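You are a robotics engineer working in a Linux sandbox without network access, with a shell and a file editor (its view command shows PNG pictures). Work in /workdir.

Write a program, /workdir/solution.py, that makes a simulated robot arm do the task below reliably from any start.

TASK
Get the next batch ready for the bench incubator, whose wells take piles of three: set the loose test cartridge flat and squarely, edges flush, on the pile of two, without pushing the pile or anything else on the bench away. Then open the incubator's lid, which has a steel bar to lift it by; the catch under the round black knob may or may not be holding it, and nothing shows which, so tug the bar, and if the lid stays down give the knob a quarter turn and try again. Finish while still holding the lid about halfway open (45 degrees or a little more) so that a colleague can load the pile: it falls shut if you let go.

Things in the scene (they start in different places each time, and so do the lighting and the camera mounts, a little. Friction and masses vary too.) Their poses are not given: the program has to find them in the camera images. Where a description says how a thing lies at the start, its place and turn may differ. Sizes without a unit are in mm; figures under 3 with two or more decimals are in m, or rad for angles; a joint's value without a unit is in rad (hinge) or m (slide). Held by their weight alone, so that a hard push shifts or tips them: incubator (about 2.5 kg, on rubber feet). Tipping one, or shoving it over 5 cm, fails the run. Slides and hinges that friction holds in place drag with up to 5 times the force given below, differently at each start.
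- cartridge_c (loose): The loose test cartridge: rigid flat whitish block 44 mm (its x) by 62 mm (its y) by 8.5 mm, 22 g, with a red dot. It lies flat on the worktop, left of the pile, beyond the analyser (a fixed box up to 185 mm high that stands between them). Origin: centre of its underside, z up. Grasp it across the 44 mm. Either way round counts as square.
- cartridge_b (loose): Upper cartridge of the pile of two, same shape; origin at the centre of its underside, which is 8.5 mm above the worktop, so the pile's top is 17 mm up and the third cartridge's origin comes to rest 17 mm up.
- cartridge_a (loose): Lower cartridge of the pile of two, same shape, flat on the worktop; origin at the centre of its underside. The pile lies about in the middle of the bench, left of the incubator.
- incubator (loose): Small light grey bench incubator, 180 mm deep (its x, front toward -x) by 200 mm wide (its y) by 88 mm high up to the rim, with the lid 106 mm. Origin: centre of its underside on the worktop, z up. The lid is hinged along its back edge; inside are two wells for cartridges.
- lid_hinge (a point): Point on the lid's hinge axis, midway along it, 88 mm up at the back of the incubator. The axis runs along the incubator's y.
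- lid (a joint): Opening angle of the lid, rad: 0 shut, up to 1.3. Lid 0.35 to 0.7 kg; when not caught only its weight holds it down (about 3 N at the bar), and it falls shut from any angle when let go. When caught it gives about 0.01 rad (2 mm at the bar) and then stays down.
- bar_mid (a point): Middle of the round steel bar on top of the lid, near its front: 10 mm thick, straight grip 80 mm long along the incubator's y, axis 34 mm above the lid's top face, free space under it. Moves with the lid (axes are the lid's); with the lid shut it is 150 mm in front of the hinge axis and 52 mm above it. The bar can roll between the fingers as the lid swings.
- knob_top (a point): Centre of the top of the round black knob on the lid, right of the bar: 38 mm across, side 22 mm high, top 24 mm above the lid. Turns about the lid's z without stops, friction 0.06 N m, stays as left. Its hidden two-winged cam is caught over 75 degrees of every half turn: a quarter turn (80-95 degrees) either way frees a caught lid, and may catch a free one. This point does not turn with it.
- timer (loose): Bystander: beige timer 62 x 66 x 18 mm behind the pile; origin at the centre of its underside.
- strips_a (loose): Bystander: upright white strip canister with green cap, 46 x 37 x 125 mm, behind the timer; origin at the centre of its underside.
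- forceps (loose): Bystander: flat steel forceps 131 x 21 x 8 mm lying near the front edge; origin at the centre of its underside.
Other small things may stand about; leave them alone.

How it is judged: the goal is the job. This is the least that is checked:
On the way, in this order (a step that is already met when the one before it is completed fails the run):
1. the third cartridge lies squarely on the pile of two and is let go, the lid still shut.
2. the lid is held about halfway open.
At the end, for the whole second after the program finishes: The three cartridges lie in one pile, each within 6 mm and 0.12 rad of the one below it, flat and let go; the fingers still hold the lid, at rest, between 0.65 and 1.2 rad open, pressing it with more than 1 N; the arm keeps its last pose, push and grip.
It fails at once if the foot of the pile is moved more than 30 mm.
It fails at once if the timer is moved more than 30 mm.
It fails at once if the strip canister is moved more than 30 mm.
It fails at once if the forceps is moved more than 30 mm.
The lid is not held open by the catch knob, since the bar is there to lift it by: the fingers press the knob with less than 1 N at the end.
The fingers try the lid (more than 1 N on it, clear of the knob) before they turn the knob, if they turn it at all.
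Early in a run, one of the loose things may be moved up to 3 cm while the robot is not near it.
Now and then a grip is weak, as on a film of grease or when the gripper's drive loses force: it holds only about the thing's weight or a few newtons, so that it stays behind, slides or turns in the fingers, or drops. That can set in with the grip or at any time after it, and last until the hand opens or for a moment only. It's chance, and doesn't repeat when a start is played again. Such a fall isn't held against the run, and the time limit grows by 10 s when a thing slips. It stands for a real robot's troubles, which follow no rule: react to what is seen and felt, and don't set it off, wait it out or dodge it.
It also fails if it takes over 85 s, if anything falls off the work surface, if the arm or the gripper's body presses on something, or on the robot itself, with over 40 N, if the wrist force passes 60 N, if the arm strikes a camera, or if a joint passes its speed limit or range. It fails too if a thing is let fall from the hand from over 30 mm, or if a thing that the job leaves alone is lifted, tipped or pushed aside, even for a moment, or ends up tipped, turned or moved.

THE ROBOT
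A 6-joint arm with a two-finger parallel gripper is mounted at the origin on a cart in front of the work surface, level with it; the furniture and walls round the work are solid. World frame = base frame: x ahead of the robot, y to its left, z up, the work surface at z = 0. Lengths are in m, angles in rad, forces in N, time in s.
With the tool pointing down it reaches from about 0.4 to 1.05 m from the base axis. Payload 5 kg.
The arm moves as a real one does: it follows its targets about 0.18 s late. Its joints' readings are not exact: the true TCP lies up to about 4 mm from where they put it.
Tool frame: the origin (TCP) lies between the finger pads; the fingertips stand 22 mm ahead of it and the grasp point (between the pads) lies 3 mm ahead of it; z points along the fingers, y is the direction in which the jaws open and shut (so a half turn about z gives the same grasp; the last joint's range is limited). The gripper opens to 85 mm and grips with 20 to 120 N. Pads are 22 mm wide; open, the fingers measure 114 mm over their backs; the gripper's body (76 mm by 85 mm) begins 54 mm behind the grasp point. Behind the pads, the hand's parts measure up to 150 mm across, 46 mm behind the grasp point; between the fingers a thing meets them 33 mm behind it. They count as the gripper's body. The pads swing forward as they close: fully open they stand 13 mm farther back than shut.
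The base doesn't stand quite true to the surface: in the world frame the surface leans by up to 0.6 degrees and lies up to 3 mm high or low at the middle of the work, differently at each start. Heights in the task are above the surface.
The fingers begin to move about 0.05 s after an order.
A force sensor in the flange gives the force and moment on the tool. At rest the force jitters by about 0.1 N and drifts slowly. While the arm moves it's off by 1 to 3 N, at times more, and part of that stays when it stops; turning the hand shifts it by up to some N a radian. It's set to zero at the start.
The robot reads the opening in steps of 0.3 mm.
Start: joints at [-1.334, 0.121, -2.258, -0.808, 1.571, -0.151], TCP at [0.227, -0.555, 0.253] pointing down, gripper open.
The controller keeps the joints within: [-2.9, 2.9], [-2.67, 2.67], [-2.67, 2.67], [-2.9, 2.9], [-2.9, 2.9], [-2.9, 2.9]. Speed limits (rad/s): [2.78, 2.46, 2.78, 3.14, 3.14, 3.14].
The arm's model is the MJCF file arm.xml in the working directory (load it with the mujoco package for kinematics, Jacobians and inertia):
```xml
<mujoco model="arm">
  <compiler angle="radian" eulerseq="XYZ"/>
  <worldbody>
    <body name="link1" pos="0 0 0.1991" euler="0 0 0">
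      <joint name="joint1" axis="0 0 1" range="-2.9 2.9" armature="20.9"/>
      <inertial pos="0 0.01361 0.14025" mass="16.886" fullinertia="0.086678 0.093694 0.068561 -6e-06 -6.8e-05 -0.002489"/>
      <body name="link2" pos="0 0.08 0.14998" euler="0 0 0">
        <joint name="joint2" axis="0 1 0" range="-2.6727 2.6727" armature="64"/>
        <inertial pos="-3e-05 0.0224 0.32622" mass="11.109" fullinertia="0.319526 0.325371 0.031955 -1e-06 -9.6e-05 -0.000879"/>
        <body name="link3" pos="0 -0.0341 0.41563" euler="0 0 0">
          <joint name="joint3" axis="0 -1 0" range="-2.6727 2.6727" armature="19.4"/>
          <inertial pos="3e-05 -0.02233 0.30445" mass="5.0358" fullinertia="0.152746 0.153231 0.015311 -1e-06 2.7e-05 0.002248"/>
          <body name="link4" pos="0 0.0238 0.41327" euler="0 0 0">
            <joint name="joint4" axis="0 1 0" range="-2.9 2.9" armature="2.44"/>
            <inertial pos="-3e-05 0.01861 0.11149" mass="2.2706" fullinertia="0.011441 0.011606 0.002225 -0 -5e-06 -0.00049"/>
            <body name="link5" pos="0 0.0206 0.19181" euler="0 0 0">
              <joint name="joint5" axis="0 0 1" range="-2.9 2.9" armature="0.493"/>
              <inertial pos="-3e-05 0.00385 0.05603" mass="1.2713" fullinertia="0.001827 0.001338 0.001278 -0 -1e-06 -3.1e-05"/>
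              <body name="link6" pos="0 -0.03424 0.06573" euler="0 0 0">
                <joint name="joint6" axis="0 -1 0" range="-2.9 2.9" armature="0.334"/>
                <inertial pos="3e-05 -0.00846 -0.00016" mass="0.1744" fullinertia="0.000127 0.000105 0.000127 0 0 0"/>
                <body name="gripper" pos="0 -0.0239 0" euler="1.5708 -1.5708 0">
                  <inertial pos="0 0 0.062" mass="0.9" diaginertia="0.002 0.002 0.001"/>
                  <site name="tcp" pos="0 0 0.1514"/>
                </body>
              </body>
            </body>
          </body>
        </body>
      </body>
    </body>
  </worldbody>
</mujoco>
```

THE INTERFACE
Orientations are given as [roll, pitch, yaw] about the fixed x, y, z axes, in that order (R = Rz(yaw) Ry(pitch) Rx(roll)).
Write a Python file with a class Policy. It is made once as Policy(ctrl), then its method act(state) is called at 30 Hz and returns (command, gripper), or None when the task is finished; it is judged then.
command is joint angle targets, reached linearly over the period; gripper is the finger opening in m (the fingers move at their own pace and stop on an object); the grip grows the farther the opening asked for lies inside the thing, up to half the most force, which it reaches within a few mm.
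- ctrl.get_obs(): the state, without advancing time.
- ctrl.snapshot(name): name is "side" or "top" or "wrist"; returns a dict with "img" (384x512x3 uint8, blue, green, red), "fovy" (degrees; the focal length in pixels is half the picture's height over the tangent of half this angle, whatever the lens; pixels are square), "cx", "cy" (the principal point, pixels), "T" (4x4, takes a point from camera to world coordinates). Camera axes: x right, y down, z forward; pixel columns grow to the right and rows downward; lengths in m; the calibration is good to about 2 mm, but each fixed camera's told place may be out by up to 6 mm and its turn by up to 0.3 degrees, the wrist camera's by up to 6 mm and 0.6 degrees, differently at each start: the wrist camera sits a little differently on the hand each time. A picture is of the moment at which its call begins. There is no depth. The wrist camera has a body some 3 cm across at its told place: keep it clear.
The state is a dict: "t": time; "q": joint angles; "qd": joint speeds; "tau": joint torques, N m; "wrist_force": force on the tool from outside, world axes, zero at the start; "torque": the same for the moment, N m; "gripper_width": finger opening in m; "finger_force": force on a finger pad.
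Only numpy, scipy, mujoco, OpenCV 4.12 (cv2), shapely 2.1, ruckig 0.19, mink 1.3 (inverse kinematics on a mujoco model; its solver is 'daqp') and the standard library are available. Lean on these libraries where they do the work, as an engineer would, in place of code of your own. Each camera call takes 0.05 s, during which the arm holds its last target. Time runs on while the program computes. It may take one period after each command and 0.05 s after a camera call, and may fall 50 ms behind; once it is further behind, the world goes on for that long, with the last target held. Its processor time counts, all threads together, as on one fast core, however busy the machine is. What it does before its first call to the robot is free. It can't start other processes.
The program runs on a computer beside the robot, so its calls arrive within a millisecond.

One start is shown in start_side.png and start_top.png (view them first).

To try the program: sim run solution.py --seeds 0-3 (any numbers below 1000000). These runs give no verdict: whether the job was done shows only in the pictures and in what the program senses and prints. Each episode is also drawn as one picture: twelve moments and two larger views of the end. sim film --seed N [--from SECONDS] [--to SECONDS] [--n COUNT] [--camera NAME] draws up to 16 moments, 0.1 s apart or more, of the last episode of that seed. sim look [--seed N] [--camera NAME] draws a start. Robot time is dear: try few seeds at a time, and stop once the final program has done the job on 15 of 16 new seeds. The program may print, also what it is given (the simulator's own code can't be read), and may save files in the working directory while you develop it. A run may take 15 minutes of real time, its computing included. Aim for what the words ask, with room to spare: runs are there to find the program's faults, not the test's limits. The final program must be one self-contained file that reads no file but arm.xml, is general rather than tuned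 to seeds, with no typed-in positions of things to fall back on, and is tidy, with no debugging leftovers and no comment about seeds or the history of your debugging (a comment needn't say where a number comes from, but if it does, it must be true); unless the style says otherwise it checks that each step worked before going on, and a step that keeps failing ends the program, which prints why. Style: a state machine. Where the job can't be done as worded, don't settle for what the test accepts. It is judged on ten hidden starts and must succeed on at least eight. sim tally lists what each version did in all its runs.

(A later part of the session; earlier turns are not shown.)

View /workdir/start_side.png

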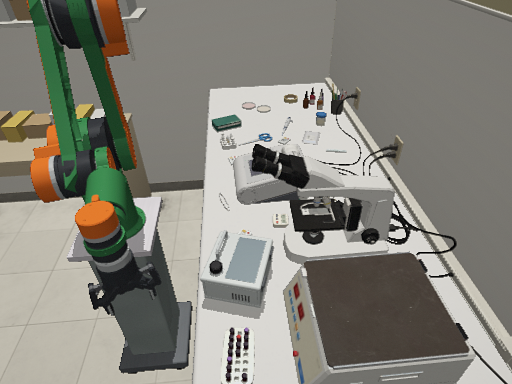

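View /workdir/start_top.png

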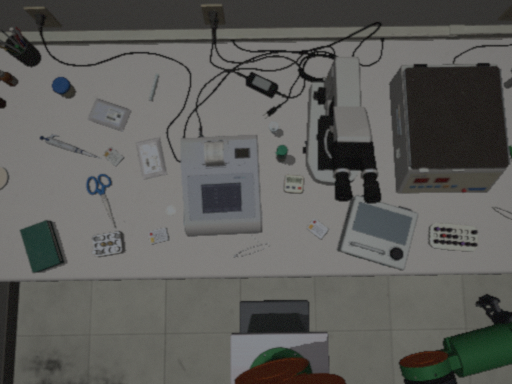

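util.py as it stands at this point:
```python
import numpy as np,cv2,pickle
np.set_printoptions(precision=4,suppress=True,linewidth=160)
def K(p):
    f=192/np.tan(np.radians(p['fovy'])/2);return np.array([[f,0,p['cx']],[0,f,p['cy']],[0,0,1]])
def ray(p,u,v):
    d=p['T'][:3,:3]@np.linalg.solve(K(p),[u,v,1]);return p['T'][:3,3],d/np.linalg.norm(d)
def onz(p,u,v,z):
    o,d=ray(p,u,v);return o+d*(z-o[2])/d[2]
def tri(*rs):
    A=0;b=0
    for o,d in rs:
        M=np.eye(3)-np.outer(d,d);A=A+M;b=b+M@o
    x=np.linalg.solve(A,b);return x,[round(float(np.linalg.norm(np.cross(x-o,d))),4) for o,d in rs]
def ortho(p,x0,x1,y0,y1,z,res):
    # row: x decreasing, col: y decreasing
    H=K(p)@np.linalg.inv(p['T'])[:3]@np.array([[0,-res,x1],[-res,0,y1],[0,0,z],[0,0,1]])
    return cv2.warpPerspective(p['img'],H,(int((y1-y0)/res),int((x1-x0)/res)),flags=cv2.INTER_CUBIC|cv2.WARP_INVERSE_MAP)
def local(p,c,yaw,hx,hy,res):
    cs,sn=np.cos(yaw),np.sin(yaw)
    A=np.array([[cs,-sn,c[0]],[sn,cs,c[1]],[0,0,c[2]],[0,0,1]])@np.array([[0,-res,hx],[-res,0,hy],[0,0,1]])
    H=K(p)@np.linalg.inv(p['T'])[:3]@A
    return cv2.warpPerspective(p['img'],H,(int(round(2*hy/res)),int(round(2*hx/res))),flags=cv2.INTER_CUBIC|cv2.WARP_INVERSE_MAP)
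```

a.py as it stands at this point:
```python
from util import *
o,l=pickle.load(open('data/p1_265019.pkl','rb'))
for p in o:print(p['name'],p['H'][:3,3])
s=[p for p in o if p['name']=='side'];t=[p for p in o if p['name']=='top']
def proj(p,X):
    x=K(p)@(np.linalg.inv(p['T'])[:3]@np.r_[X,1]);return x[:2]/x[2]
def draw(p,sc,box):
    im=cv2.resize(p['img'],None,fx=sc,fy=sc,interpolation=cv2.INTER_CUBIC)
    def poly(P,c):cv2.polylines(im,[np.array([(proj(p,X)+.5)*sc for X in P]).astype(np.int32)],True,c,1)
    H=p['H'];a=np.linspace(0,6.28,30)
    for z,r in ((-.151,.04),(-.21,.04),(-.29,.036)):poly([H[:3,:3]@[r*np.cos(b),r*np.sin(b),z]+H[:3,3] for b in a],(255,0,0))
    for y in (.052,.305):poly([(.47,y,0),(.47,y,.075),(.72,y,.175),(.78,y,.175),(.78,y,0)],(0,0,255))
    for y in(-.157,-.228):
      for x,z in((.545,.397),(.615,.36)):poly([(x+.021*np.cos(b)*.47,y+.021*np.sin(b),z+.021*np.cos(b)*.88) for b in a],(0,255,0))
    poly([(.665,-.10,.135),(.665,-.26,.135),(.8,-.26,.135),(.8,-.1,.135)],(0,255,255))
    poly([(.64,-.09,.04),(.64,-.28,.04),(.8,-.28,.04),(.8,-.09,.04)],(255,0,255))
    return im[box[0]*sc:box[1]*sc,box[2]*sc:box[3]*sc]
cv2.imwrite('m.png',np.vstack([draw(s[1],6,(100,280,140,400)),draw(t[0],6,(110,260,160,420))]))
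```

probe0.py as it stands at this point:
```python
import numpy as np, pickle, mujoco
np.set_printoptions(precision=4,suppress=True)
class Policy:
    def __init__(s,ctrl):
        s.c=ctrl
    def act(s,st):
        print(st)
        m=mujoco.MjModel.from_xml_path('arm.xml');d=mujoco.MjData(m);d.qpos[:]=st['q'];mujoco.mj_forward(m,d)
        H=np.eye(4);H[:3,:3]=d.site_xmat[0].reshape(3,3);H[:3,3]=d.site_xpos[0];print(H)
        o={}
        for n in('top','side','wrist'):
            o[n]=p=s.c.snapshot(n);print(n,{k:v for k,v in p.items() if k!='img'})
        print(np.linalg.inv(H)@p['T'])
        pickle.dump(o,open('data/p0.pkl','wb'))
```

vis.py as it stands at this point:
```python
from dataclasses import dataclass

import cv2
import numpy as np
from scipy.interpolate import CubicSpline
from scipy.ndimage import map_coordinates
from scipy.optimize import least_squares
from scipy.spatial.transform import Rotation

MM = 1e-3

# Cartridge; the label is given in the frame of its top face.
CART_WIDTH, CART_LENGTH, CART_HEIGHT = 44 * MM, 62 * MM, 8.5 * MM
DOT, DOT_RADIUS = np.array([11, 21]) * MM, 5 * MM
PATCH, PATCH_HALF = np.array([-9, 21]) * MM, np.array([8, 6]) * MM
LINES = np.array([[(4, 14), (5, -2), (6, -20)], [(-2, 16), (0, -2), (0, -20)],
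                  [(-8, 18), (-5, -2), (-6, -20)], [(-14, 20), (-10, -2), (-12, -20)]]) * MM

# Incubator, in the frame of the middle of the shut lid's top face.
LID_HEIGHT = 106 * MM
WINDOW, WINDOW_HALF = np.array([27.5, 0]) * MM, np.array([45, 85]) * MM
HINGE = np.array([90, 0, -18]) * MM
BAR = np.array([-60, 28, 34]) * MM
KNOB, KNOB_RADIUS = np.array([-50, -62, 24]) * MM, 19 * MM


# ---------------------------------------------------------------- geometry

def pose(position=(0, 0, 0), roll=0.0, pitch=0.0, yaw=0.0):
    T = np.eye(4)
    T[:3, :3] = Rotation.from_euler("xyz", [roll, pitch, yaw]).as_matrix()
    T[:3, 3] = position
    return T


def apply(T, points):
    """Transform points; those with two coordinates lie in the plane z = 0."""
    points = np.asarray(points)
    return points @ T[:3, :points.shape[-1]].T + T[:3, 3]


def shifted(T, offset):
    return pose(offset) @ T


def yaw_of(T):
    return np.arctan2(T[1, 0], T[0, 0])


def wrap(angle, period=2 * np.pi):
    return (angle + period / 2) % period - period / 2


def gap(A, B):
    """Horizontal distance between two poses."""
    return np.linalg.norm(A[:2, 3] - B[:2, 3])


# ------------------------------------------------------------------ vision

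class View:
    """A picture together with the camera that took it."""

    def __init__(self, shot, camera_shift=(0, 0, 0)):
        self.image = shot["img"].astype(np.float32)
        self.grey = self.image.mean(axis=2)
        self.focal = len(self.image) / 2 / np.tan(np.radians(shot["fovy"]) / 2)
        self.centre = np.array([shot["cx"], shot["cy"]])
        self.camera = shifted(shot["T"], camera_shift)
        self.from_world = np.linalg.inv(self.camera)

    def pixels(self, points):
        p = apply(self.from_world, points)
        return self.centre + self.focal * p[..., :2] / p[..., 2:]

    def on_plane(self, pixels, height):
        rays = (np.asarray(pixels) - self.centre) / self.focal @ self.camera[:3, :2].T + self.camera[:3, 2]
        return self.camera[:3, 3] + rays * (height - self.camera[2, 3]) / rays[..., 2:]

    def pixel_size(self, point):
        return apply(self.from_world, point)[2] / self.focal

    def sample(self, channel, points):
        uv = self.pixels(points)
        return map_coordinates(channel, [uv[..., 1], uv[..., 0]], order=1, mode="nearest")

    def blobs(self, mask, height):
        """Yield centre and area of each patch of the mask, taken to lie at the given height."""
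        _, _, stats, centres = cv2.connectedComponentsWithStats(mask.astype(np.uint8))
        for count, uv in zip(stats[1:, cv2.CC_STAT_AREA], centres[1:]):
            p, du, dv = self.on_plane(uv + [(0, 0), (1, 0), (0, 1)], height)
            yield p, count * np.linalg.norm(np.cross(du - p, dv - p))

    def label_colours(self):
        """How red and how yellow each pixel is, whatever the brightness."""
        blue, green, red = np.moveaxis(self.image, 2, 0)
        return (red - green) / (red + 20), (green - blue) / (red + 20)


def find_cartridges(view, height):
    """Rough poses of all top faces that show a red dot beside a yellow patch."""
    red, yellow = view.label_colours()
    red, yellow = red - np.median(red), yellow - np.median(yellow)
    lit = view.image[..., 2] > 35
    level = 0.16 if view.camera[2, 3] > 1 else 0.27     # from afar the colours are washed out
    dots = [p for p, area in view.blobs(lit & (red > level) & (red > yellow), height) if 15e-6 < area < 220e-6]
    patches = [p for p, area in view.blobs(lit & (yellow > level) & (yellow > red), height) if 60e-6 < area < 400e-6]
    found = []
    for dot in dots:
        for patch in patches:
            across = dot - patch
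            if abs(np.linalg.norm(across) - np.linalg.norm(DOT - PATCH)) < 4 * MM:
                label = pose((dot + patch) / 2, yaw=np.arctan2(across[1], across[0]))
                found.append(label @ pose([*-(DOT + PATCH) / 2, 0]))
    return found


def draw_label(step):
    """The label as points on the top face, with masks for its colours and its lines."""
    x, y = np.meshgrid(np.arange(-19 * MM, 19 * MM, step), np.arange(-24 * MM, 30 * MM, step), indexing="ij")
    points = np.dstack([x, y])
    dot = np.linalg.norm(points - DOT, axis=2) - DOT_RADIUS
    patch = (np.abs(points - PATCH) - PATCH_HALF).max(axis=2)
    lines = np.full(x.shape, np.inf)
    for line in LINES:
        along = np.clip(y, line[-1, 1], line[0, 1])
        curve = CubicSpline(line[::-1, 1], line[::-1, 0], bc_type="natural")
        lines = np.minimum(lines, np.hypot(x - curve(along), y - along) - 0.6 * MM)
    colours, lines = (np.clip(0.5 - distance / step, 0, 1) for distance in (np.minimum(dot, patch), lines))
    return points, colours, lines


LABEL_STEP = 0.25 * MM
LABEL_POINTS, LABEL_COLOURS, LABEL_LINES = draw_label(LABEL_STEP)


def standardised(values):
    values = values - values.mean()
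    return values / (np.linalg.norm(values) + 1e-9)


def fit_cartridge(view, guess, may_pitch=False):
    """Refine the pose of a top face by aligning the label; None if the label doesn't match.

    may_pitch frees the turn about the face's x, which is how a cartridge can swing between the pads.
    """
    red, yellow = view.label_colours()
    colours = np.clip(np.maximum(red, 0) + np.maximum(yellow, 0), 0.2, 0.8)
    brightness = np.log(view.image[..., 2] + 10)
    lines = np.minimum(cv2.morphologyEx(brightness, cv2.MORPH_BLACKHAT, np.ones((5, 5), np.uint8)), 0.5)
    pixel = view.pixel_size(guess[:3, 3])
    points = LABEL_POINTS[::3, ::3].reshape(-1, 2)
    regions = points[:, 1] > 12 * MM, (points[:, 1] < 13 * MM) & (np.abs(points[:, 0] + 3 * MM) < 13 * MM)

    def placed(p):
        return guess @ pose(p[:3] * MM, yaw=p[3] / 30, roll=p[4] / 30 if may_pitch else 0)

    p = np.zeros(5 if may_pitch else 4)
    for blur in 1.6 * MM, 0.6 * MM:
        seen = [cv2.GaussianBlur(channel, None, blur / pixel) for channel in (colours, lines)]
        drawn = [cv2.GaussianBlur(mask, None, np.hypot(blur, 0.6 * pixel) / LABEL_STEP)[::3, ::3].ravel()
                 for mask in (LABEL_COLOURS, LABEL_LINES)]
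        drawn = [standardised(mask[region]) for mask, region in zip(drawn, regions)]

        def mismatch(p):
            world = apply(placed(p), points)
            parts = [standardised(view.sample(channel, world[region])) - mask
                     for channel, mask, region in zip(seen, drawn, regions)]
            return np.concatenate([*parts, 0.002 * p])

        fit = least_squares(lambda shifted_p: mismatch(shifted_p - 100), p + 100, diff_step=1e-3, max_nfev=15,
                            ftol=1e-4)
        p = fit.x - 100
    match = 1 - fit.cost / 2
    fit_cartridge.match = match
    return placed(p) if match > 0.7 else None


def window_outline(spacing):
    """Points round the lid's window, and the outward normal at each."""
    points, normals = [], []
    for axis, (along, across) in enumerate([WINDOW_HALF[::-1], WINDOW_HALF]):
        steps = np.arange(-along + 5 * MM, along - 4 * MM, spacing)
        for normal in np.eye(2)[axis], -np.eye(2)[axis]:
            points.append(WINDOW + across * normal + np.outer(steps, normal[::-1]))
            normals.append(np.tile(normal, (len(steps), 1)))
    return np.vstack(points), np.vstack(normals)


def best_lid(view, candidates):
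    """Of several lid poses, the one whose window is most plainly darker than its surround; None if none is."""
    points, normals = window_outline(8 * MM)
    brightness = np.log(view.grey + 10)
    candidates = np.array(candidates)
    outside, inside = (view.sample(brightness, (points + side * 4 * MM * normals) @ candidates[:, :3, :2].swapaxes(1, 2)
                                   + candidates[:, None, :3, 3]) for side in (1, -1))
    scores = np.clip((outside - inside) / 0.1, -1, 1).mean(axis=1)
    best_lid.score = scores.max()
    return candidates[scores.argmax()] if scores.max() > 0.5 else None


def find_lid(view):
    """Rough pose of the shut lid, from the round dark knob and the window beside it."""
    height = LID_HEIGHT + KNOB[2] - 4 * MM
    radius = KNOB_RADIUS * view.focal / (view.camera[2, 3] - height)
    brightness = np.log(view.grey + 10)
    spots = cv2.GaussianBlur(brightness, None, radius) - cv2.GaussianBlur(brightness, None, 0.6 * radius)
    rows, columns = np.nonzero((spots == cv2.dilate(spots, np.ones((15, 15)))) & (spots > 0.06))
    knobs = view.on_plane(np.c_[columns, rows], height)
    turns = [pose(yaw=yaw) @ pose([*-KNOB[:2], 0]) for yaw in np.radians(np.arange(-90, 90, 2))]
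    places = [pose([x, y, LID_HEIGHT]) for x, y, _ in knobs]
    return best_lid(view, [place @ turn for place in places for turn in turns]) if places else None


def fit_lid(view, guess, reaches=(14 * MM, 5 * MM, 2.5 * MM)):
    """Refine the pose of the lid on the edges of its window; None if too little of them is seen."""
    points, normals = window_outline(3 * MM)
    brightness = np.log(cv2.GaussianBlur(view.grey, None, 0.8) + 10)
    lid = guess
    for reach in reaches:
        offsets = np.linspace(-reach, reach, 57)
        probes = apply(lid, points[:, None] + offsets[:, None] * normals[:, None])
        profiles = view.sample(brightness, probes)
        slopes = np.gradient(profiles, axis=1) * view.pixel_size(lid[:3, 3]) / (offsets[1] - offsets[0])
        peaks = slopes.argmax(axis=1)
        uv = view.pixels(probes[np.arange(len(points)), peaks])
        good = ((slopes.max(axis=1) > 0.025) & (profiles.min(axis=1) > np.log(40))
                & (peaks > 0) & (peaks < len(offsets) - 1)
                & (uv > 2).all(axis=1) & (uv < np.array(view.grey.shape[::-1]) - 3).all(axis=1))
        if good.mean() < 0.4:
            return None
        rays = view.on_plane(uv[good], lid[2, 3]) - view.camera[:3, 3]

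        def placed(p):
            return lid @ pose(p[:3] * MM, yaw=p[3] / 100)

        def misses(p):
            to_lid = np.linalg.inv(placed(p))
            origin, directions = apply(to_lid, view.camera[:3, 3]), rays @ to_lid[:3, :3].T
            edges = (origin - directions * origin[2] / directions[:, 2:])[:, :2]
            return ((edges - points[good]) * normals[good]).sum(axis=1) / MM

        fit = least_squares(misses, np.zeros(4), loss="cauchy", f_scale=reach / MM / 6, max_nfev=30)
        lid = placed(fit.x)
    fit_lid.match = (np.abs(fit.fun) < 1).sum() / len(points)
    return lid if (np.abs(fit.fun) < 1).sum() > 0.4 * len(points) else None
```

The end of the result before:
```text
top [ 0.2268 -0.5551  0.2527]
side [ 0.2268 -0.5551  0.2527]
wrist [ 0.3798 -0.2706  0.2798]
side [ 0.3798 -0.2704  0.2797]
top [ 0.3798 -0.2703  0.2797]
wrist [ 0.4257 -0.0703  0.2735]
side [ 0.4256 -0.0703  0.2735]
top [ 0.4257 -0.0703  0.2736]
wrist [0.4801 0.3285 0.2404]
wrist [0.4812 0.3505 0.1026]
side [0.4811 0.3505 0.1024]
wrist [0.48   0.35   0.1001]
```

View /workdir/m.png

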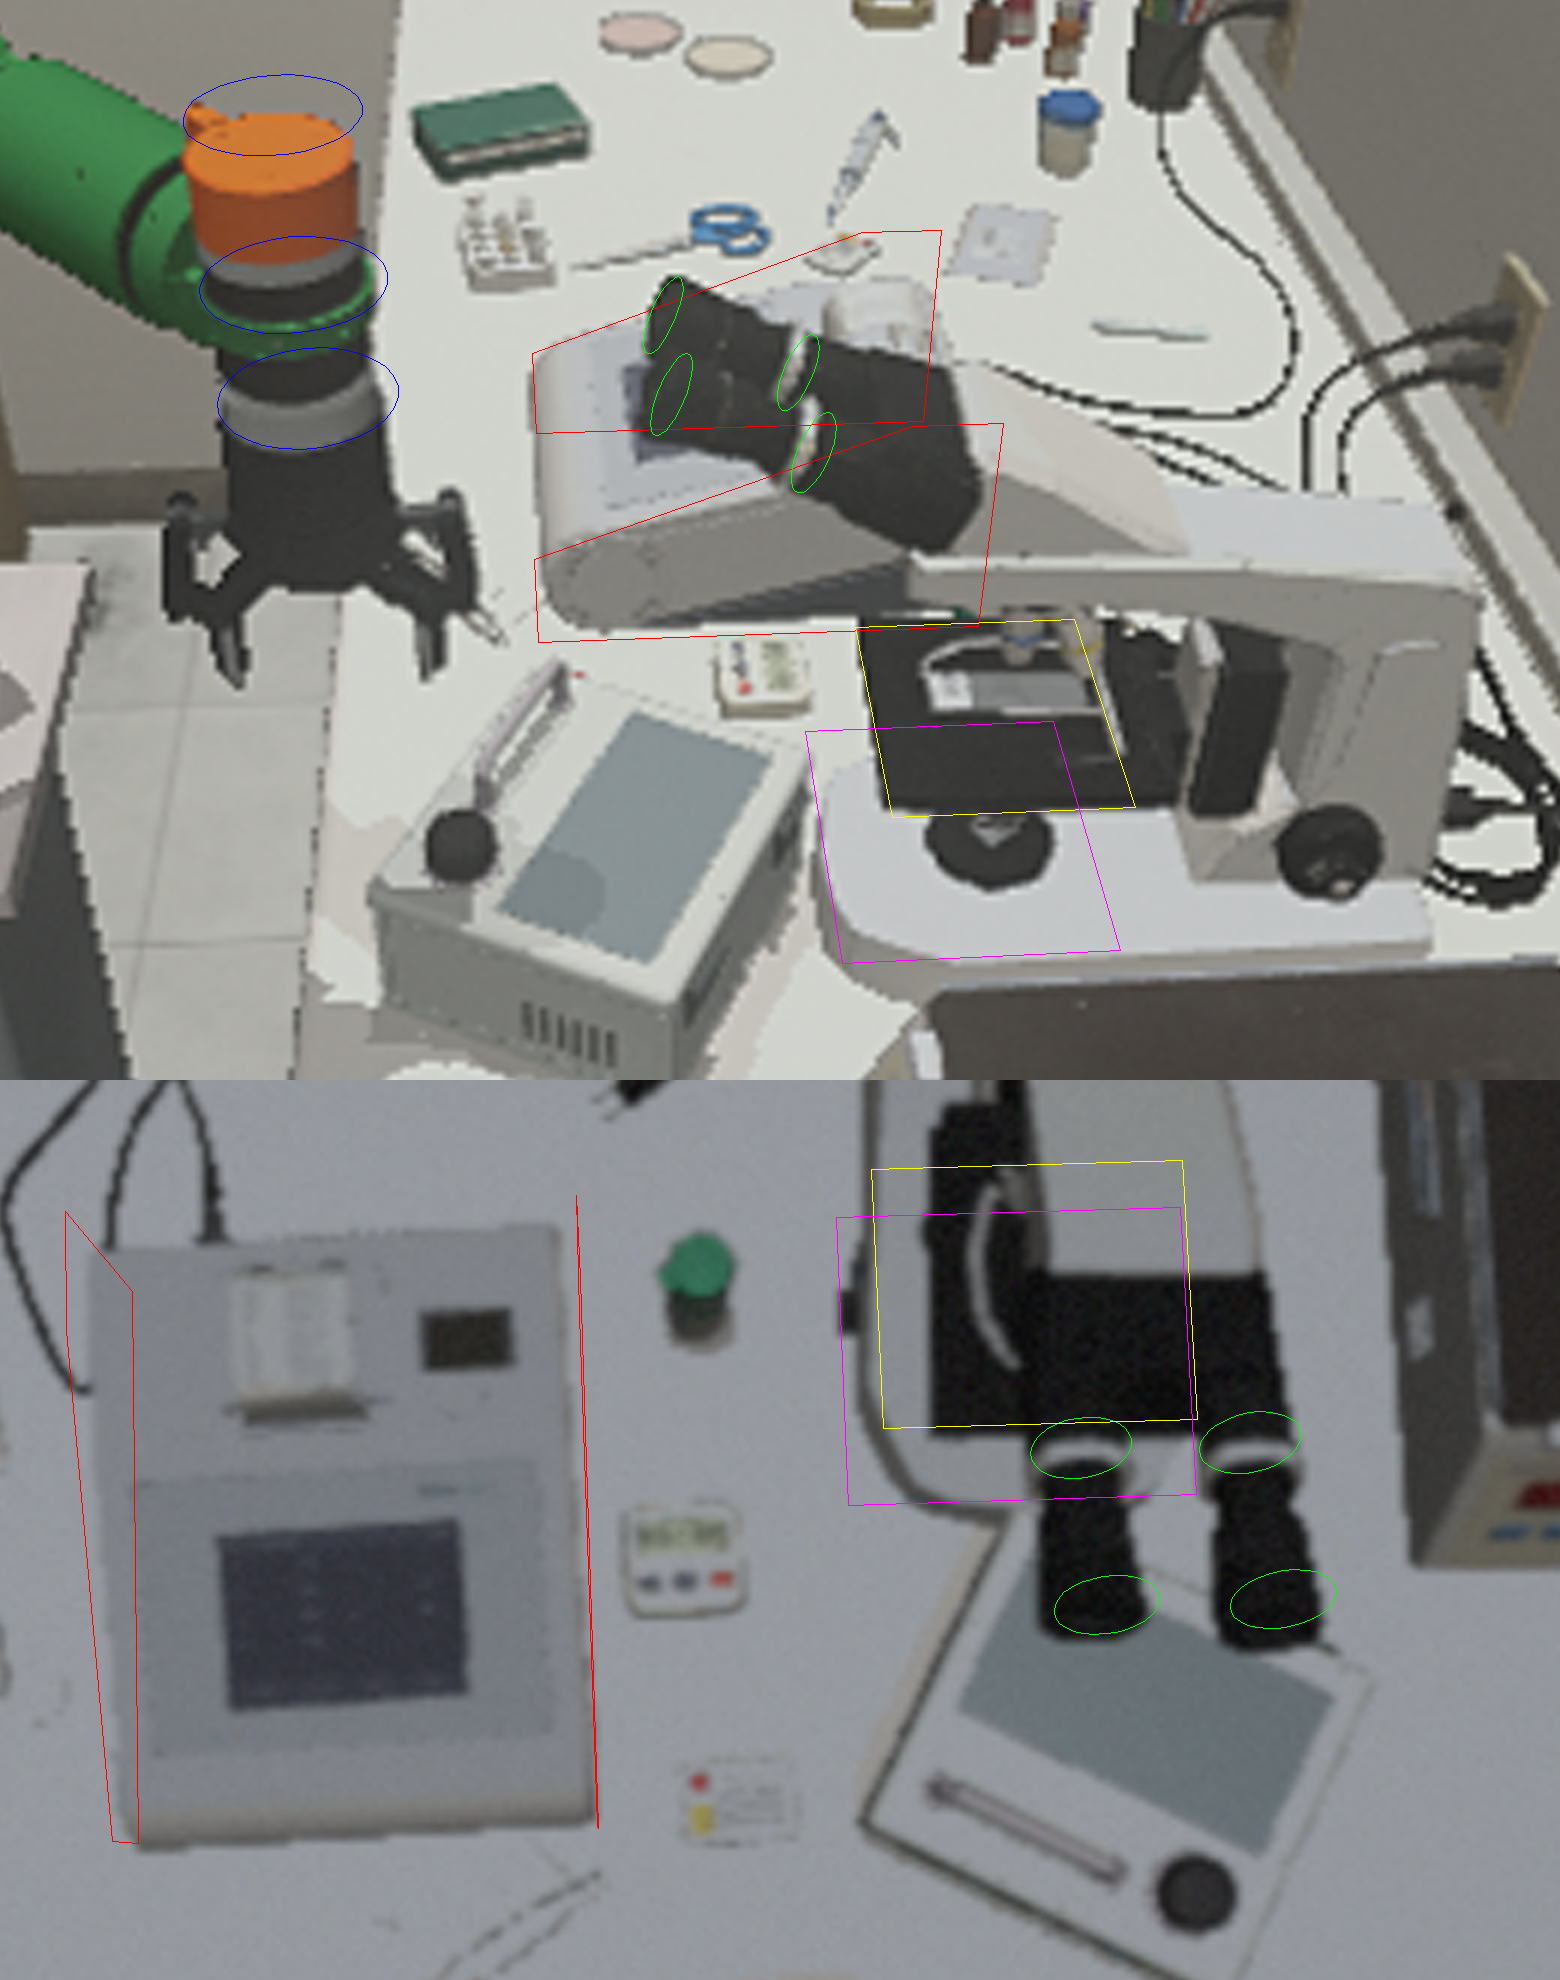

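```bash
cd /workdir; cat > a.py <<'E'
from util import *
o,l=pickle.load(open('data/p1_265019.pkl','rb'))
s=[p for p in o if p['name']=='side'];w=[p for p in o if p['name']=='wrist']
def side(p,y):
    res=.0005
    H=K(p)@np.linalg.inv(p['T'])[:3]@np.array([[res,0,.42],[0,0,y],[0,-res,.22],[0,0,1]])
    im=cv2.warpPerspective(p['img'],H,(900,480),flags=cv2.INTER_CUBIC|cv2.WARP_INVERSE_MAP)
    im=(255*(im/255)**.6).astype(np.uint8)
    for x in np.arange(.45,.87,.05):cv2.line(im,(int((x-.42)/res),0),(int((x-.42)/res),480),(0,0,255));cv2.putText(im,'%.2f'%x,(int((x-.42)/res),12),0,.5,(0,0,255))
    for z in np.arange(0,.22,.05):cv2.line(im,(0,int((.22-z)/res)),(900,int((.22-z)/res)),(0,0,255))
    return im
print('button',tri(ray(w[2],(1637-1024)/2,(1150-768)/2),ray(w[3],668/2,(1338-768)/2),ray(w[4],(1785-1024)/2,(1190-768)/2)))
cv2.imwrite('m.png',np.vstack([np.hstack([side(w[3],.305),side(w[4],.305)]),np.hstack([side(s[0],.052),side(pickle.load(open('data/p0.pkl','rb'))['side'],.052)])]))
E
python3 a.py
```

View /workdir/m.png

```text
button (array([0.5185, 0.3015, 0.0494]), [0.0003, 0.0004, 0.0003])
```

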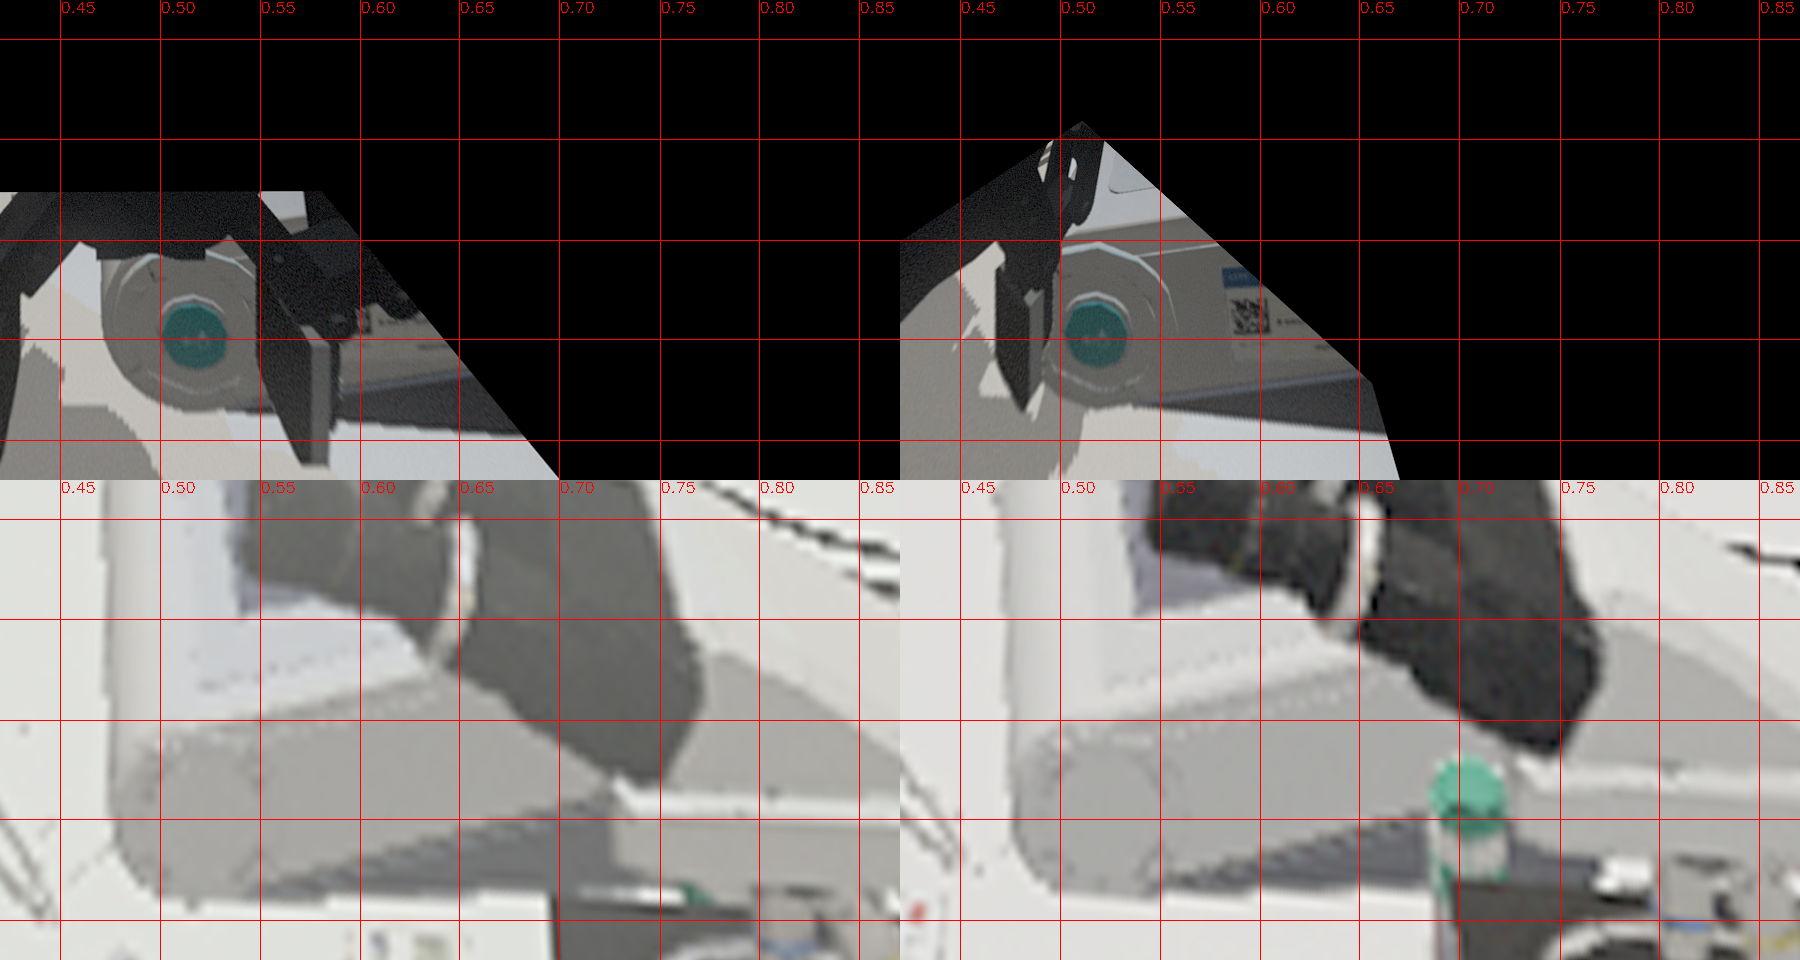

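```bash
cd /workdir; python3 - <<'E'
s=open('vis.py').read()
s=s.replace("""    scores = np.clip((outside - inside) / 0.1, -1, 1).mean(axis=1)
""","""    scores = (np.clip((outside - inside) / 0.1, -1, 1) * (inside > np.median(brightness) - 0.5)).mean(axis=1)
""")
open('vis.py','w').write(s)
E
cat > a.py <<'E'
from util import *
from vis import *
tops=pickle.load(open('data/tops.pkl','rb'));res=[];sc=[]
for s,t in enumerate(tops):
    v=View(t);cs=find_cartridges(v,.012);lid=find_lid(v)
    cs=[c for c in cs if c[0,3]>.3];cs.sort(key=lambda T:T[1,3]);res.append((cs,lid));sc.append((round(best_lid.score,2),round(lid[0,3],2)))
print(np.array(sc).T)
pickle.dump(res,open('data/dist.pkl','wb'))
E
python3 a.py
cat > clear.py <<'E'
from util import *
from vis import *
def hand(w):
    "spheres x,y,z,r in tool frame"
    yj=7.5+w*500;zj=60.9+np.sqrt(57.5**2-(yj-13.2)**2);tip=zj+44.5;S=[]
    a=np.arctan2(zj-60.9,yj-13.2)-np.arctan2(44,37)
    pin=(30.6+31.7*np.cos(a-.12),54.9+31.7*np.sin(a-.12))
    for sg in(1,-1):
        for A,B,xs,r in(((w*500+4,tip-4),(w*500+7,tip-24),(-7,7),4),((w*500+8,tip-26),(yj+18,zj-6.5),(-7,7),6.5),((yj+18,zj-6.5),pin,(-7,7),6.5),((13,61),(yj,zj),(-14,14),5.5)):
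            for u in np.linspace(0,1,6):
                for x in xs:S.append((x,sg*(A[0]+u*(B[0]-A[0])),A[1]+u*(B[1]-A[1])-140.6,r))
    for z in np.arange(-59,-265,-12):
        for b in np.linspace(0,6.28,16,endpoint=False):S.append((31*np.cos(b),(34 if z>-150 else 31)*np.sin(b),z,8))
    S.append((82,-16,-120,18))
    return np.array(S)/1000
def cap(P,a,b,r):
    a=np.array(a);d=np.array(b)-a;u=np.clip((P-a)@d/(d@d),0,1);return np.linalg.norm(P-a-u[:,None]*d,axis=1)-r
def box(P,lo,hi):
    q=np.maximum(np.array(lo)-P,P-np.array(hi));return np.linalg.norm(np.maximum(q,0),axis=1)+np.minimum(q.max(1),0)
def analyser(P):
    Q=P.copy();Q[:,1]=0;d=cap(Q,(.520,0,.05),(.78,0,.105),.046);e=np.abs(P[:,1]-.178)-.125
    return np.hypot(np.maximum(d,0),np.maximum(e,0))+np.minimum(np.maximum(d,e),0)
def scope(P):
    return np.min([cap(P,(.553,y,.393),(.66,y,.34),.022) for y in(-.155,-.227)]+[box(P,(.64,-.25,.29),(.8,-.135,.37)),box(P,(.665,-.27,.0),(.8,-.125,.14)),box(P,(.635,-.29,0),(.8,-.09,.045))],0)
def lidpose(lid,th):return lid@pose(HINGE)@pose(pitch=th)@pose(-HINGE)
def inc(P,lid,th=0,bar=True,knob=True):
    Q=apply(np.linalg.inv(lid),P);L=apply(np.linalg.inv(lidpose(lid,th)),P)
    d=[box(Q,(-.09,-.1,-.106),(.09,.1,-.018)),box(L,(-.09,-.1,-.018),(.09,.1,0))]
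    if knob:d.append(cap(L,KNOB*[1,1,0],KNOB*[1,1,.4],.02))
    if bar:d.append(cap(L,BAR+[0,.045,0],BAR-[0,.045,0],.005))
    return np.min(d,0)
def reach(T):
    "spare distance of wrist-4 from the shoulder, link4 segment"
    z=T[:3,2];W=T[:3,3]-.2095*z;q1=np.arctan2(W[1],W[0])-np.arcsin(.0903/np.hypot(*W[:2]));n=np.array([-np.sin(q1),np.cos(q1),0])
    d=np.cross(z,n);d/=np.linalg.norm(d);d*=np.sign(d@W*1.0 if 0 else d@[np.cos(q1),np.sin(q1),0]);P=W-.2575*d
    return np.linalg.norm(P-.0903*n-[0,0,.349])-.1955,P,W
def clr(T,w,f,H={}):
    if w not in H:H[w]=hand(w)
    S=H[w];_,P,W=reach(T);u=np.linspace(0,.85,8)[:,None]
    pts=np.vstack([apply(T,S[:,:3]),P+u*(W-P)]);return (f(pts)-np.r_[S[:,3],[.045]*8]).min()*1000
DOWN=pose(roll=np.pi)
dist=pickle.load(open('data/dist.pkl','rb'))
E
cat > b.py <<'E'
from clear import *
def grasp(c,z,side,s=0,lean=0):
    T=c.copy();T[2,3]=z
    return T@pose((0,s,0),roll=-np.radians(lean))@pose(yaw=side*np.pi/2)@DOWN@pose((0,0,-.016))
for i,(cs,lid) in enumerate(dist):
    p,c=cs[:2]
    pk=[clr(grasp(c,.002,1,s),.056,analyser) for s in(0,.015)]
    f=lambda P:np.min([analyser(P),scope(P),inc(P,lid)],0)
    pl=[min(clr(grasp(p,z,sd,s),.052,f) for z in(.019,.035)) for sd in(1,-1) for s in (-.015,0,.015)]
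    print(i,'pick %4.0f %4.0f'%tuple(pk),' place camL %4.0f %4.0f %4.0f  camR %4.0f %4.0f %4.0f'%tuple(pl),'reach %4.0f'%(reach(grasp(p,.019,1))[0]*1000),p[:2,3],round(np.degrees(yaw_of(p))))
E
python3 b.py
```

```text
[[0.88 0.81 0.8  0.87 0.77 0.68 0.78 0.72 1.   0.75 0.96 1.   0.99 0.72 0.78 0.72 0.83 0.79 1.   0.82 1.   0.71 0.78 0.93 0.96 0.69 0.89 0.99 0.72 0.86 0.99
  0.79 0.69 0.78 1.   1.   0.99 1.   1.   0.84 0.75 0.86 0.72 0.86 1.   0.79 1.   0.75 1.   0.89 1.   0.91 0.86 1.   0.89 1.   0.83 0.75 0.84 1.  ]
 [0.49 0.52 0.5  0.48 0.51 0.51 0.53 0.52 0.47 0.53 0.47 0.45 0.46 0.5  0.54 0.47 0.49 0.49 0.46 0.48 0.45 0.51 0.5  0.46 0.46 0.51 0.48 0.44 0.52 0.49 0.46
  0.48 0.54 0.49 0.47 0.45 0.46 0.45 0.45 0.49 0.5  0.5  0.53 0.47 0.45 0.54 0.48 0.5  0.45 0.5  0.44 0.48 0.49 0.46 0.47 0.46 0.49 0.53 0.48 0.45]]
0 pick   55   70  place camL   42   28   15  camR   40   28   15 reach   -6 [0.4249 0.0099] 0
1 pick   92  107  place camL   15    2  -12  camR   15    2  -12 reach   18 [0.4524 0.0275] 7
2 pick   71   85  place camL   36   34   29  camR   31   32   37 reach  116 [ 0.5555 -0.0519] -18
3 pick   83   92  place camL   56   71   78  camR   25   38   47 reach   34 [ 0.4566 -0.1117] -20
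4 pick   68   83  place camL   11   26   28  camR    6   11   21 reach   54 [ 0.4921 -0.0281] 3
5 pick  146  160  place camL   30   45   49  camR    1   12   26 reach   95 [ 0.529  -0.0902] -32
6 pick   14   27  place camL   17   32   46  camR   17   24   30 reach   72 [ 0.5083 -0.0626] -3
7 pick   65   79  place camL    0    9   17  camR    0    9   17 reach  117 [ 0.5578 -0.0342] 27
8 pick  101  115  place camL   40   26   11  camR   32   26   11 reach   93 [ 0.534 -0.012] 5
9 pick  134  146  place camL   15    1  -11  camR   15    1  -11 reach    8 [0.4414 0.0195] 20
10 pick   33   45  place camL   21   21   27  camR   21   21   27 reach  128 [ 0.566  -0.0778] -2
11 pick  104  119  place camL   15   30   45  camR   15   30   45 reach   -8 [ 0.42   -0.0466] -37
12 pick   21   35  place camL   36   34   25  camR   33   38   25 reach   95 [ 0.536  -0.0259] -14
13 pick   92  107  place camL   32   27   25  camR   13   25   32 reach  111 [ 0.552  -0.0331] -29
14 pick   23   35  place camL   20   25   24  camR   20   33   37 reach  153 [ 0.5955 -0.0377] -7
15 pick   51   65  place camL   31   29   14  camR   31   29   14 reach  120 [ 0.5619 -0.0146] -11
16 pick   84   96  place camL  -23  -15   -7  camR  -23  -15   -7 reach   13 [0.4415 0.0729] 37
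17 pick   35   47  place camL   45   30   16  camR   45   30   16 reach   63 [ 0.5022 -0.0161] 14
18 pick   56   71  place camL   34   40   36  camR   31   33   38 reach  105 [ 0.5438 -0.0522] -4
19 pick   47   60  place camL   47   32   17  camR   47   32   17 reach   61 [ 0.4998 -0.0173] 6
20 pick  102  116  place camL   32   35   37  camR   32   35   37 reach  116 [ 0.5487 -0.104 ] 10
21 pick   76   90  place camL   -4  -10  -20  camR   -4  -10  -20 reach  179 [ 0.6128 -0.1181] -43
22 pick   87  101  place camL   -7   -6   -0  camR   -7   -6   -0 reach   -2 [0.4272 0.0444] 24
23 pick   47   62  place camL   20   17   14  camR   20   17   14 reach  136 [ 0.5701 -0.1033] -14
24 pick   87  100  place camL    9   24   39  camR    5    7   15 reach   14 [ 0.4469 -0.0353] -15
25 pick   99  113  place camL   32   39   36  camR   32   35   42 reach  116 [ 0.5557 -0.0544] 0
26 pick   50   65  place camL    1   15   21  camR    1   15   29 reach  173 [ 0.6146 -0.0556] -9
27 pick   91  105  place camL   16   10   10  camR    3    3   11 reach  211 [ 0.6555 -0.0329] -12
28 pick   51   66  place camL   16   30   42  camR   12   18   25 reach   11 [ 0.438  -0.0765] 3
29 pick   26   41  place camL   27   41   56  camR   10   19   31 reach   47 [ 0.4674 -0.1307] 0
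30 pick   25   39  place camL   53   61   50  camR   30   37   45 reach   77 [ 0.51   -0.0846] -26
31 pick  100  115  place camL   34   33   18  camR   47   33   18 reach   98 [ 0.539 -0.019] -17
32 pick   87  102  place camL   22   17    2  camR   25   17    2 reach  174 [ 0.6181 -0.0031] 0
33 pick   88  101  place camL   16    4  -11  camR   16    4  -11 reach    2 [0.4331 0.0314] 4
34 pick   53   66  place camL   -3  -16  -17  camR   -3  -16  -17 reach   13 [0.4461 0.0375] 21
35 pick  135  143  place camL   65   57   43  camR   71   57   43 reach   71 [ 0.5091 -0.0433] 24
36 pick  100  115  place camL   45   51   58  camR   35   41   50 reach   92 [ 0.5241 -0.1   ] 4
37 pick   72   87  place camL   56   55   54  camR   34   40   49 reach   72 [ 0.4923 -0.1418] -19
38 pick   65   78  place camL   -4   -6   -9  camR   -4   -6   -9 reach  177 [ 0.5999 -0.1634] -13
39 pick   36   50  place camL   28   42   35  camR   28   33   35 reach   86 [ 0.5258 -0.0363] 5
40 pick   -9    6  place camL   -8    4   19  camR   -8    4   19 reach    5 [ 0.4264 -0.0986] -5
41 pick   46   54  place camL   47   62   77  camR   22   36   44 reach   -0 [ 0.4226 -0.0887] 11
42 pick   10   22  place camL   51   37   23  camR   50   37   23 reach   62 [ 0.5003 -0.023 ] 20
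43 pick   60   73  place camL   56   48   42  camR   46   57   57 reach   52 [ 0.4866 -0.0566] -24
44 pick  129  138  place camL   38   36   22  camR   51   36   22 reach   82 [ 0.5222 -0.0225] -16
45 pick   28   43  place camL   12   27   42  camR   -8   -5    7 reach   64 [ 0.4971 -0.0811] -18
46 pick   58   73  place camL   13   28   43  camR   11   13   20 reach   29 [ 0.4621 -0.0496] -6
47 pick  -11  -11  place camL   16   31   46  camR   -3    8   21 reach   48 [ 0.4817 -0.0672] 0
48 pick  106  120  place camL    7   22   37  camR    7    8   14 reach   34 [ 0.4602 -0.0987] -17
49 pick   48   61  place camL   57   69   72  camR   57   66   72 reach   31 [ 0.4613 -0.0747] 32
50 pick   55   70  place camL   24   23   21  camR   24   23   21 reach  136 [ 0.5625 -0.1366] -8
51 pick   37   51  place camL  -17  -21  -22  camR  -17  -21  -22 reach  188 [ 0.6183 -0.1345] -15
52 pick   56   70  place camL   11   -3  -12  camR   11   -3  -12 reach   -1 [0.4286 0.0515] -11
53 pick   96  109  place camL   34   26   12  camR   35   26   12 reach  136 [ 0.5785 -0.0123] 15
54 pick  116  131  place camL   82   72   64  camR   56   68   80 reach   28 [ 0.457  -0.0788] -11
55 pick  101  114  place camL    9   14   13  camR    9   14   13 reach  143 [ 0.5741 -0.1198] -4
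56 pick   87   98  place camL   34   48   63  camR   11   20   32 reach   48 [ 0.4739 -0.1092] -7
57 pick   38   53  place camL  -20  -14   -7  camR  -20  -14   -7 reach    8 [0.4366 0.0673] 29
58 pick   86  101  place camL    9    7    4  camR    9    7    4 reach  155 [ 0.5823 -0.142 ] -17
59 pick   35   48  place camL   49   54   54  camR   41   49   54 reach   94 [ 0.5275 -0.0884] -4
```

```bash
cd /workdir; cat > b.py <<'E'
from clear import *
import itertools
def barpose(lid,th,al,ga,s,depth=.003):
    b=apply(lidpose(lid,th),BAR+[0,s,0]);T=lid.copy();T[:3,3]=b
    return T@pose(pitch=-np.radians(al))@pose(roll=np.radians(ga))@pose(yaw=-np.pi/2)@DOWN@pose((0,0,-depth))
th=np.radians(48)
for i,(cs,lid) in enumerate(dist):
    best=[]
    for al,ga,s in itertools.product(range(0,41,5),(-30,-15,0,10,20,30,40),(-.02,0,.02)):
        T=barpose(lid,th,al,ga,s)
        if reach(T)[0]<0:continue
        a=clr(T,.01,scope);b=clr(T,.01,lambda P:inc(P,lid,th,False))
        best.append((round(min(a,2*b,40)-.05*(abs(ga)+al)-100*abs(s),1),round(a),round(b),al,ga,s))
    B=max(best);T0=barpose(lid,0,0,B[4],B[5])
    k=lid@pose(KNOB)
    kn=[min(clr(k@pose(yaw=np.radians(y))@pose(roll=np.radians(g))@pose(yaw=-np.pi/2)@DOWN@pose((0,0,-z)),.055,scope) for y in(-32,13,58) for z in(.005,.035)) for g in(0,10)]
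    print(i,B[1:],'vertical',round(clr(barpose(lid,th,0,0,0),.01,scope)),'start reach',round(1000*reach(T0)[0]),round(1000*reach(barpose(lid,0,0,0,0))[0]),'knob',np.round(kn),round(1000*reach(k@DOWN)[0]))
E
python3 b.py
```

```text
0 (28, 14, 15, 20, 0) vertical -27 start reach 20 27 knob [85. 84.] 30
1 (23, 9, 15, 40, -0.02) vertical -27 start reach 120 33 knob [30. 12.] 67
2 (29, 13, 10, 30, 0) vertical -25 start reach 48 27 knob [73. 69.] 46
3 (53, 15, 15, 0, 0) vertical 45 start reach 63 63 knob [142. 141.] 102
4 (35, 13, 5, 40, 0) vertical -28 start reach 44 36 knob [61. 55.] 41
5 (33, 14, 15, 20, 0) vertical -26 start reach 70 52 knob [86. 85.] 80
6 (30, 13, 5, 40, 0) vertical -25 start reach 140 52 knob [46. 39.] 92
7 (37, 13, 5, 40, -0.02) vertical -29 start reach 43 46 knob [46. 38.] 44
8 (32, 15, 15, 10, 0) vertical -9 start reach -3 -12 knob [82. 60.] 20
9 (32, 13, 5, 40, 0) vertical -27 start reach 134 61 knob [45. 41.] 95
10 (41, 15, 15, 10, 0) vertical 1 start reach 33 28 knob [117. 116.] 54
11 (45, 15, 15, 10, 0) vertical 3 start reach -3 5 knob [121. 122.] 2
12 (34, 15, 15, 0, 0) vertical -1 start reach -12 -12 knob [106.  93.] 0
13 (44, 13, 5, 40, 0) vertical -28 start reach 41 36 knob [68. 65.] 40
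14 (36, 13, 10, 30, -0.02) vertical -24 start reach 172 72 knob [52. 42.] 129
15 (32, 15, 15, 10, 0) vertical -12 start reach -23 -13 knob [104.  83.] -23
16 (36, 13, 5, 40, 0) vertical -22 start reach 74 14 knob [71. 58.] 41
17 (31, 15, 15, 10, 0) vertical -7 start reach 51 44 knob [106. 105.] 72
18 (36, 15, 15, 0, 0) vertical 0 start reach -14 -14 knob [104.  91.] 10
19 (45, 14, 15, 20, 0) vertical -14 start reach 17 32 knob [ 99. 106.] 25
20 (40, 15, 15, 0, 0) vertical 8 start reach 2 2 knob [127. 119.] 40
21 (37, 13, 10, 30, 0) vertical -24 start reach 36 54 knob [69. 76.] 47
22 (31, 15, 15, 10, 0) vertical -6 start reach 70 56 knob [103.  99.] 97
23 (35, 15, 15, 10, 0) vertical -10 start reach -1 6 knob [110. 107.] 5
24 (37, 15, 15, 0, 0) vertical 5 start reach -24 -24 knob [94. 71.] 14
25 (44, 13, 5, 40, 0) vertical -28 start reach 89 42 knob [65. 64.] 64
26 (31, 14, 15, 20, 0) vertical -27 start reach 32 17 knob [88. 83.] 42
27 (50, 15, 15, 0, 0) vertical 14 start reach -22 -22 knob [126. 115.] 11
28 (34, 13, 10, 30, 0) vertical -28 start reach 77 59 knob [64. 67.] 77
29 (40, 15, 15, 0, 0) vertical 34 start reach 65 65 knob [131. 132.] 99
30 (36, 15, 15, 0, 0) vertical 13 start reach 18 18 knob [131. 129.] 45
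31 (32, 15, 15, 10, 0) vertical -10 start reach 30 24 knob [108. 106.] 51
32 (27, 12, 10, 40, -0.02) vertical -28 start reach 143 60 knob [23. 19.] 94
33 (34, 14, 15, 20, 0) vertical -27 start reach 42 28 knob [91. 90.] 52
34 (32, 15, 15, 10, 0) vertical -8 start reach -20 -28 knob [84. 51.] 2
35 (82, 15, 15, 0, 0) vertical 70 start reach 45 45 knob [171. 170.] 85
36 (36, 15, 15, 0, 0) vertical 13 start reach 24 24 knob [131. 125.] 61
37 (79, 15, 15, 0, 0) vertical 66 start reach 49 49 knob [167. 163.] 95
38 (51, 15, 15, 0, 0) vertical 29 start reach 11 11 knob [147. 144.] 42
39 (28, 13, 10, 30, 0) vertical -18 start reach 31 8 knob [78. 65.] 28
40 (40, 13, 10, 30, 0) vertical -25 start reach 41 49 knob [74. 81.] 49
41 (41, 15, 15, 10, 0) vertical 8 start reach 71 60 knob [112. 111.] 97
42 (36, 13, 5, 40, 0) vertical -22 start reach 160 59 knob [56. 48.] 105
43 (35, 15, 15, 0, 0) vertical 17 start reach 36 36 knob [131. 127.] 71
44 (51, 15, 15, 0, 0) vertical 16 start reach -2 -2 knob [126. 108.] 60
45 (33, 13, 10, 30, -0.02) vertical -29 start reach 146 65 knob [47. 38.] 113
46 (31, 13, 20, 0, 0) vertical -16 start reach 6 6 knob [77. 63.] 45
47 (29, 14, 15, 20, 0) vertical -26 start reach 51 52 knob [81. 86.] 62
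48 (41, 15, 15, 0, 0) vertical 12 start reach -1 -1 knob [131. 129.] 25
49 (38, 15, 15, 10, 0) vertical 9 start reach 72 64 knob [108. 110.] 94
50 (62, 15, 15, 0, 0) vertical 39 start reach 14 14 knob [155. 148.] 59
51 (41, 14, 15, 20, 0) vertical -18 start reach 44 19 knob [99. 94.] 53
52 (33, 15, 15, 10, 0) vertical 6 start reach 48 54 knob [105. 114.] 55
53 (34, 15, 15, 0, 0) vertical 10 start reach 21 21 knob [128. 123.] 55
54 (60, 15, 15, 0, 0) vertical 50 start reach 62 62 knob [148. 146.] 105
55 (32, 15, 15, 0, 0) vertical -3 start reach -2 -2 knob [114. 107.] 27
56 (43, 15, 15, 10, 0) vertical 5 start reach 67 53 knob [114. 110.] 95
57 (35, 13, 5, 40, 0) vertical -25 start reach 112 55 knob [48. 46.] 82
58 (31, 15, 15, 10, 0) vertical -12 start reach 33 29 knob [106. 106.] 52
59 (42, 15, 15, 0, 0) vertical 21 start reach 12 12 knob [138. 138.] 34
```

```bash
cd /workdir; cat > b.py <<'E'
from clear import *
import itertools
def grasp(c,z,s=0,lean=0,tilt=0):
    T=c.copy();T[2,3]=z+.022*abs(np.sin(np.radians(tilt)))
    return T@pose(pitch=np.radians(tilt))@pose((0,s,.011*abs(np.sin(np.radians(lean)))),roll=-np.radians(lean))@pose(yaw=-np.pi/2)@DOWN@pose((0,0,-.0185))
for i in (0,11,16,21,22,33,34,38,40,41,47,51,52,57,58,27):
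    cs,lid=dist[i];p,c=cs[:2]
    f=lambda P:np.min([analyser(P),scope(P),inc(P,lid)],0)
    R=[]
    for s,lean in itertools.product((-.022,-.011,0,.011,.022),(-20,-10,0,10,20)):
        pk=clr(grasp(c,.001,s,lean),.054,analyser)
        for tilt,h in itertools.product((0,3,6,9,12,-8,-15),(0,.008,.016)):
            T=grasp(p,.0185+h,s,lean,tilt)
            if reach(T)[0]<0:continue
            pl=clr(T,.048,f)
            R.append((min(pk,pl,10)-.1*abs(lean)-.4*abs(tilt)-500*h-100*abs(s),round(pk),round(pl),s,lean,tilt,h))
    R.sort(reverse=True);print(i,R[0][1:],[r[1:] for r in R if r[-1]==0][:1],[r[1:] for r in R if r[-1]==0 and r[-2]==0][:1])
E
python3 b.py
```

```text
0 (51, 18, 0, 10, 3, 0) [(51, 18, 0, 10, 3, 0)] [(68, 17, -0.011, 20, 0, 0)]
11 (98, 41, 0, 10, 0, 0) [(98, 41, 0, 10, 0, 0)] [(98, 41, 0, 10, 0, 0)]
16 (122, 10, 0.022, 20, 0, 0) [(122, 10, 0.022, 20, 0, 0)] [(122, 10, 0.022, 20, 0, 0)]
21 (27, 7, -0.022, 0, -8, 0) [(27, 7, -0.022, 0, -8, 0)] [(27, 1, -0.022, 0, 0, 0)]
22 (124, 12, 0.022, 20, 0, 0) [(124, 12, 0.022, 20, 0, 0)] [(124, 12, 0.022, 20, 0, 0)]
33 (71, 14, -0.011, 0, 0, 0) [(71, 14, -0.011, 0, 0, 0)] [(71, 14, -0.011, 0, 0, 0)]
34 (26, 14, -0.022, -10, 0, 0) [(26, 14, -0.022, -10, 0, 0)] [(26, 14, -0.022, -10, 0, 0)]
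38 (26, 9, -0.022, 0, -15, 0) [(26, 9, -0.022, 0, -15, 0)] [(3, 2, -0.022, -10, 0, 0)]
40 (10, 26, 0.011, 10, 0, 0) [(10, 26, 0.011, 10, 0, 0)] [(10, 26, 0.011, 10, 0, 0)]
41 (56, 62, 0, 10, 0, 0) [(56, 62, 0, 10, 0, 0)] [(56, 62, 0, 10, 0, 0)]
47 (11, 32, 0.022, 20, 0, 0) [(11, 32, 0.022, 20, 0, 0)] [(11, 32, 0.022, 20, 0, 0)]
51 (36, 2, 0, 0, -15, 0.016) [(8, -12, -0.022, -10, 0, 0)] [(8, -12, -0.022, -10, 0, 0)]
52 (48, 10, -0.022, 10, 0, 0) [(48, 10, -0.022, 10, 0, 0)] [(48, 10, -0.022, 10, 0, 0)]
57 (63, 12, 0.011, 20, -8, 0) [(63, 12, 0.011, 20, -8, 0)] [(72, 7, 0.022, 20, 0, 0)]
58 (41, 9, 0, 0, 0, 0) [(41, 9, 0, 0, 0, 0)] [(41, 9, 0, 0, 0, 0)]
27 (78, 28, 0, 10, 0, 0) [(78, 28, 0, 10, 0, 0)] [(78, 28, 0, 10, 0, 0)]
```

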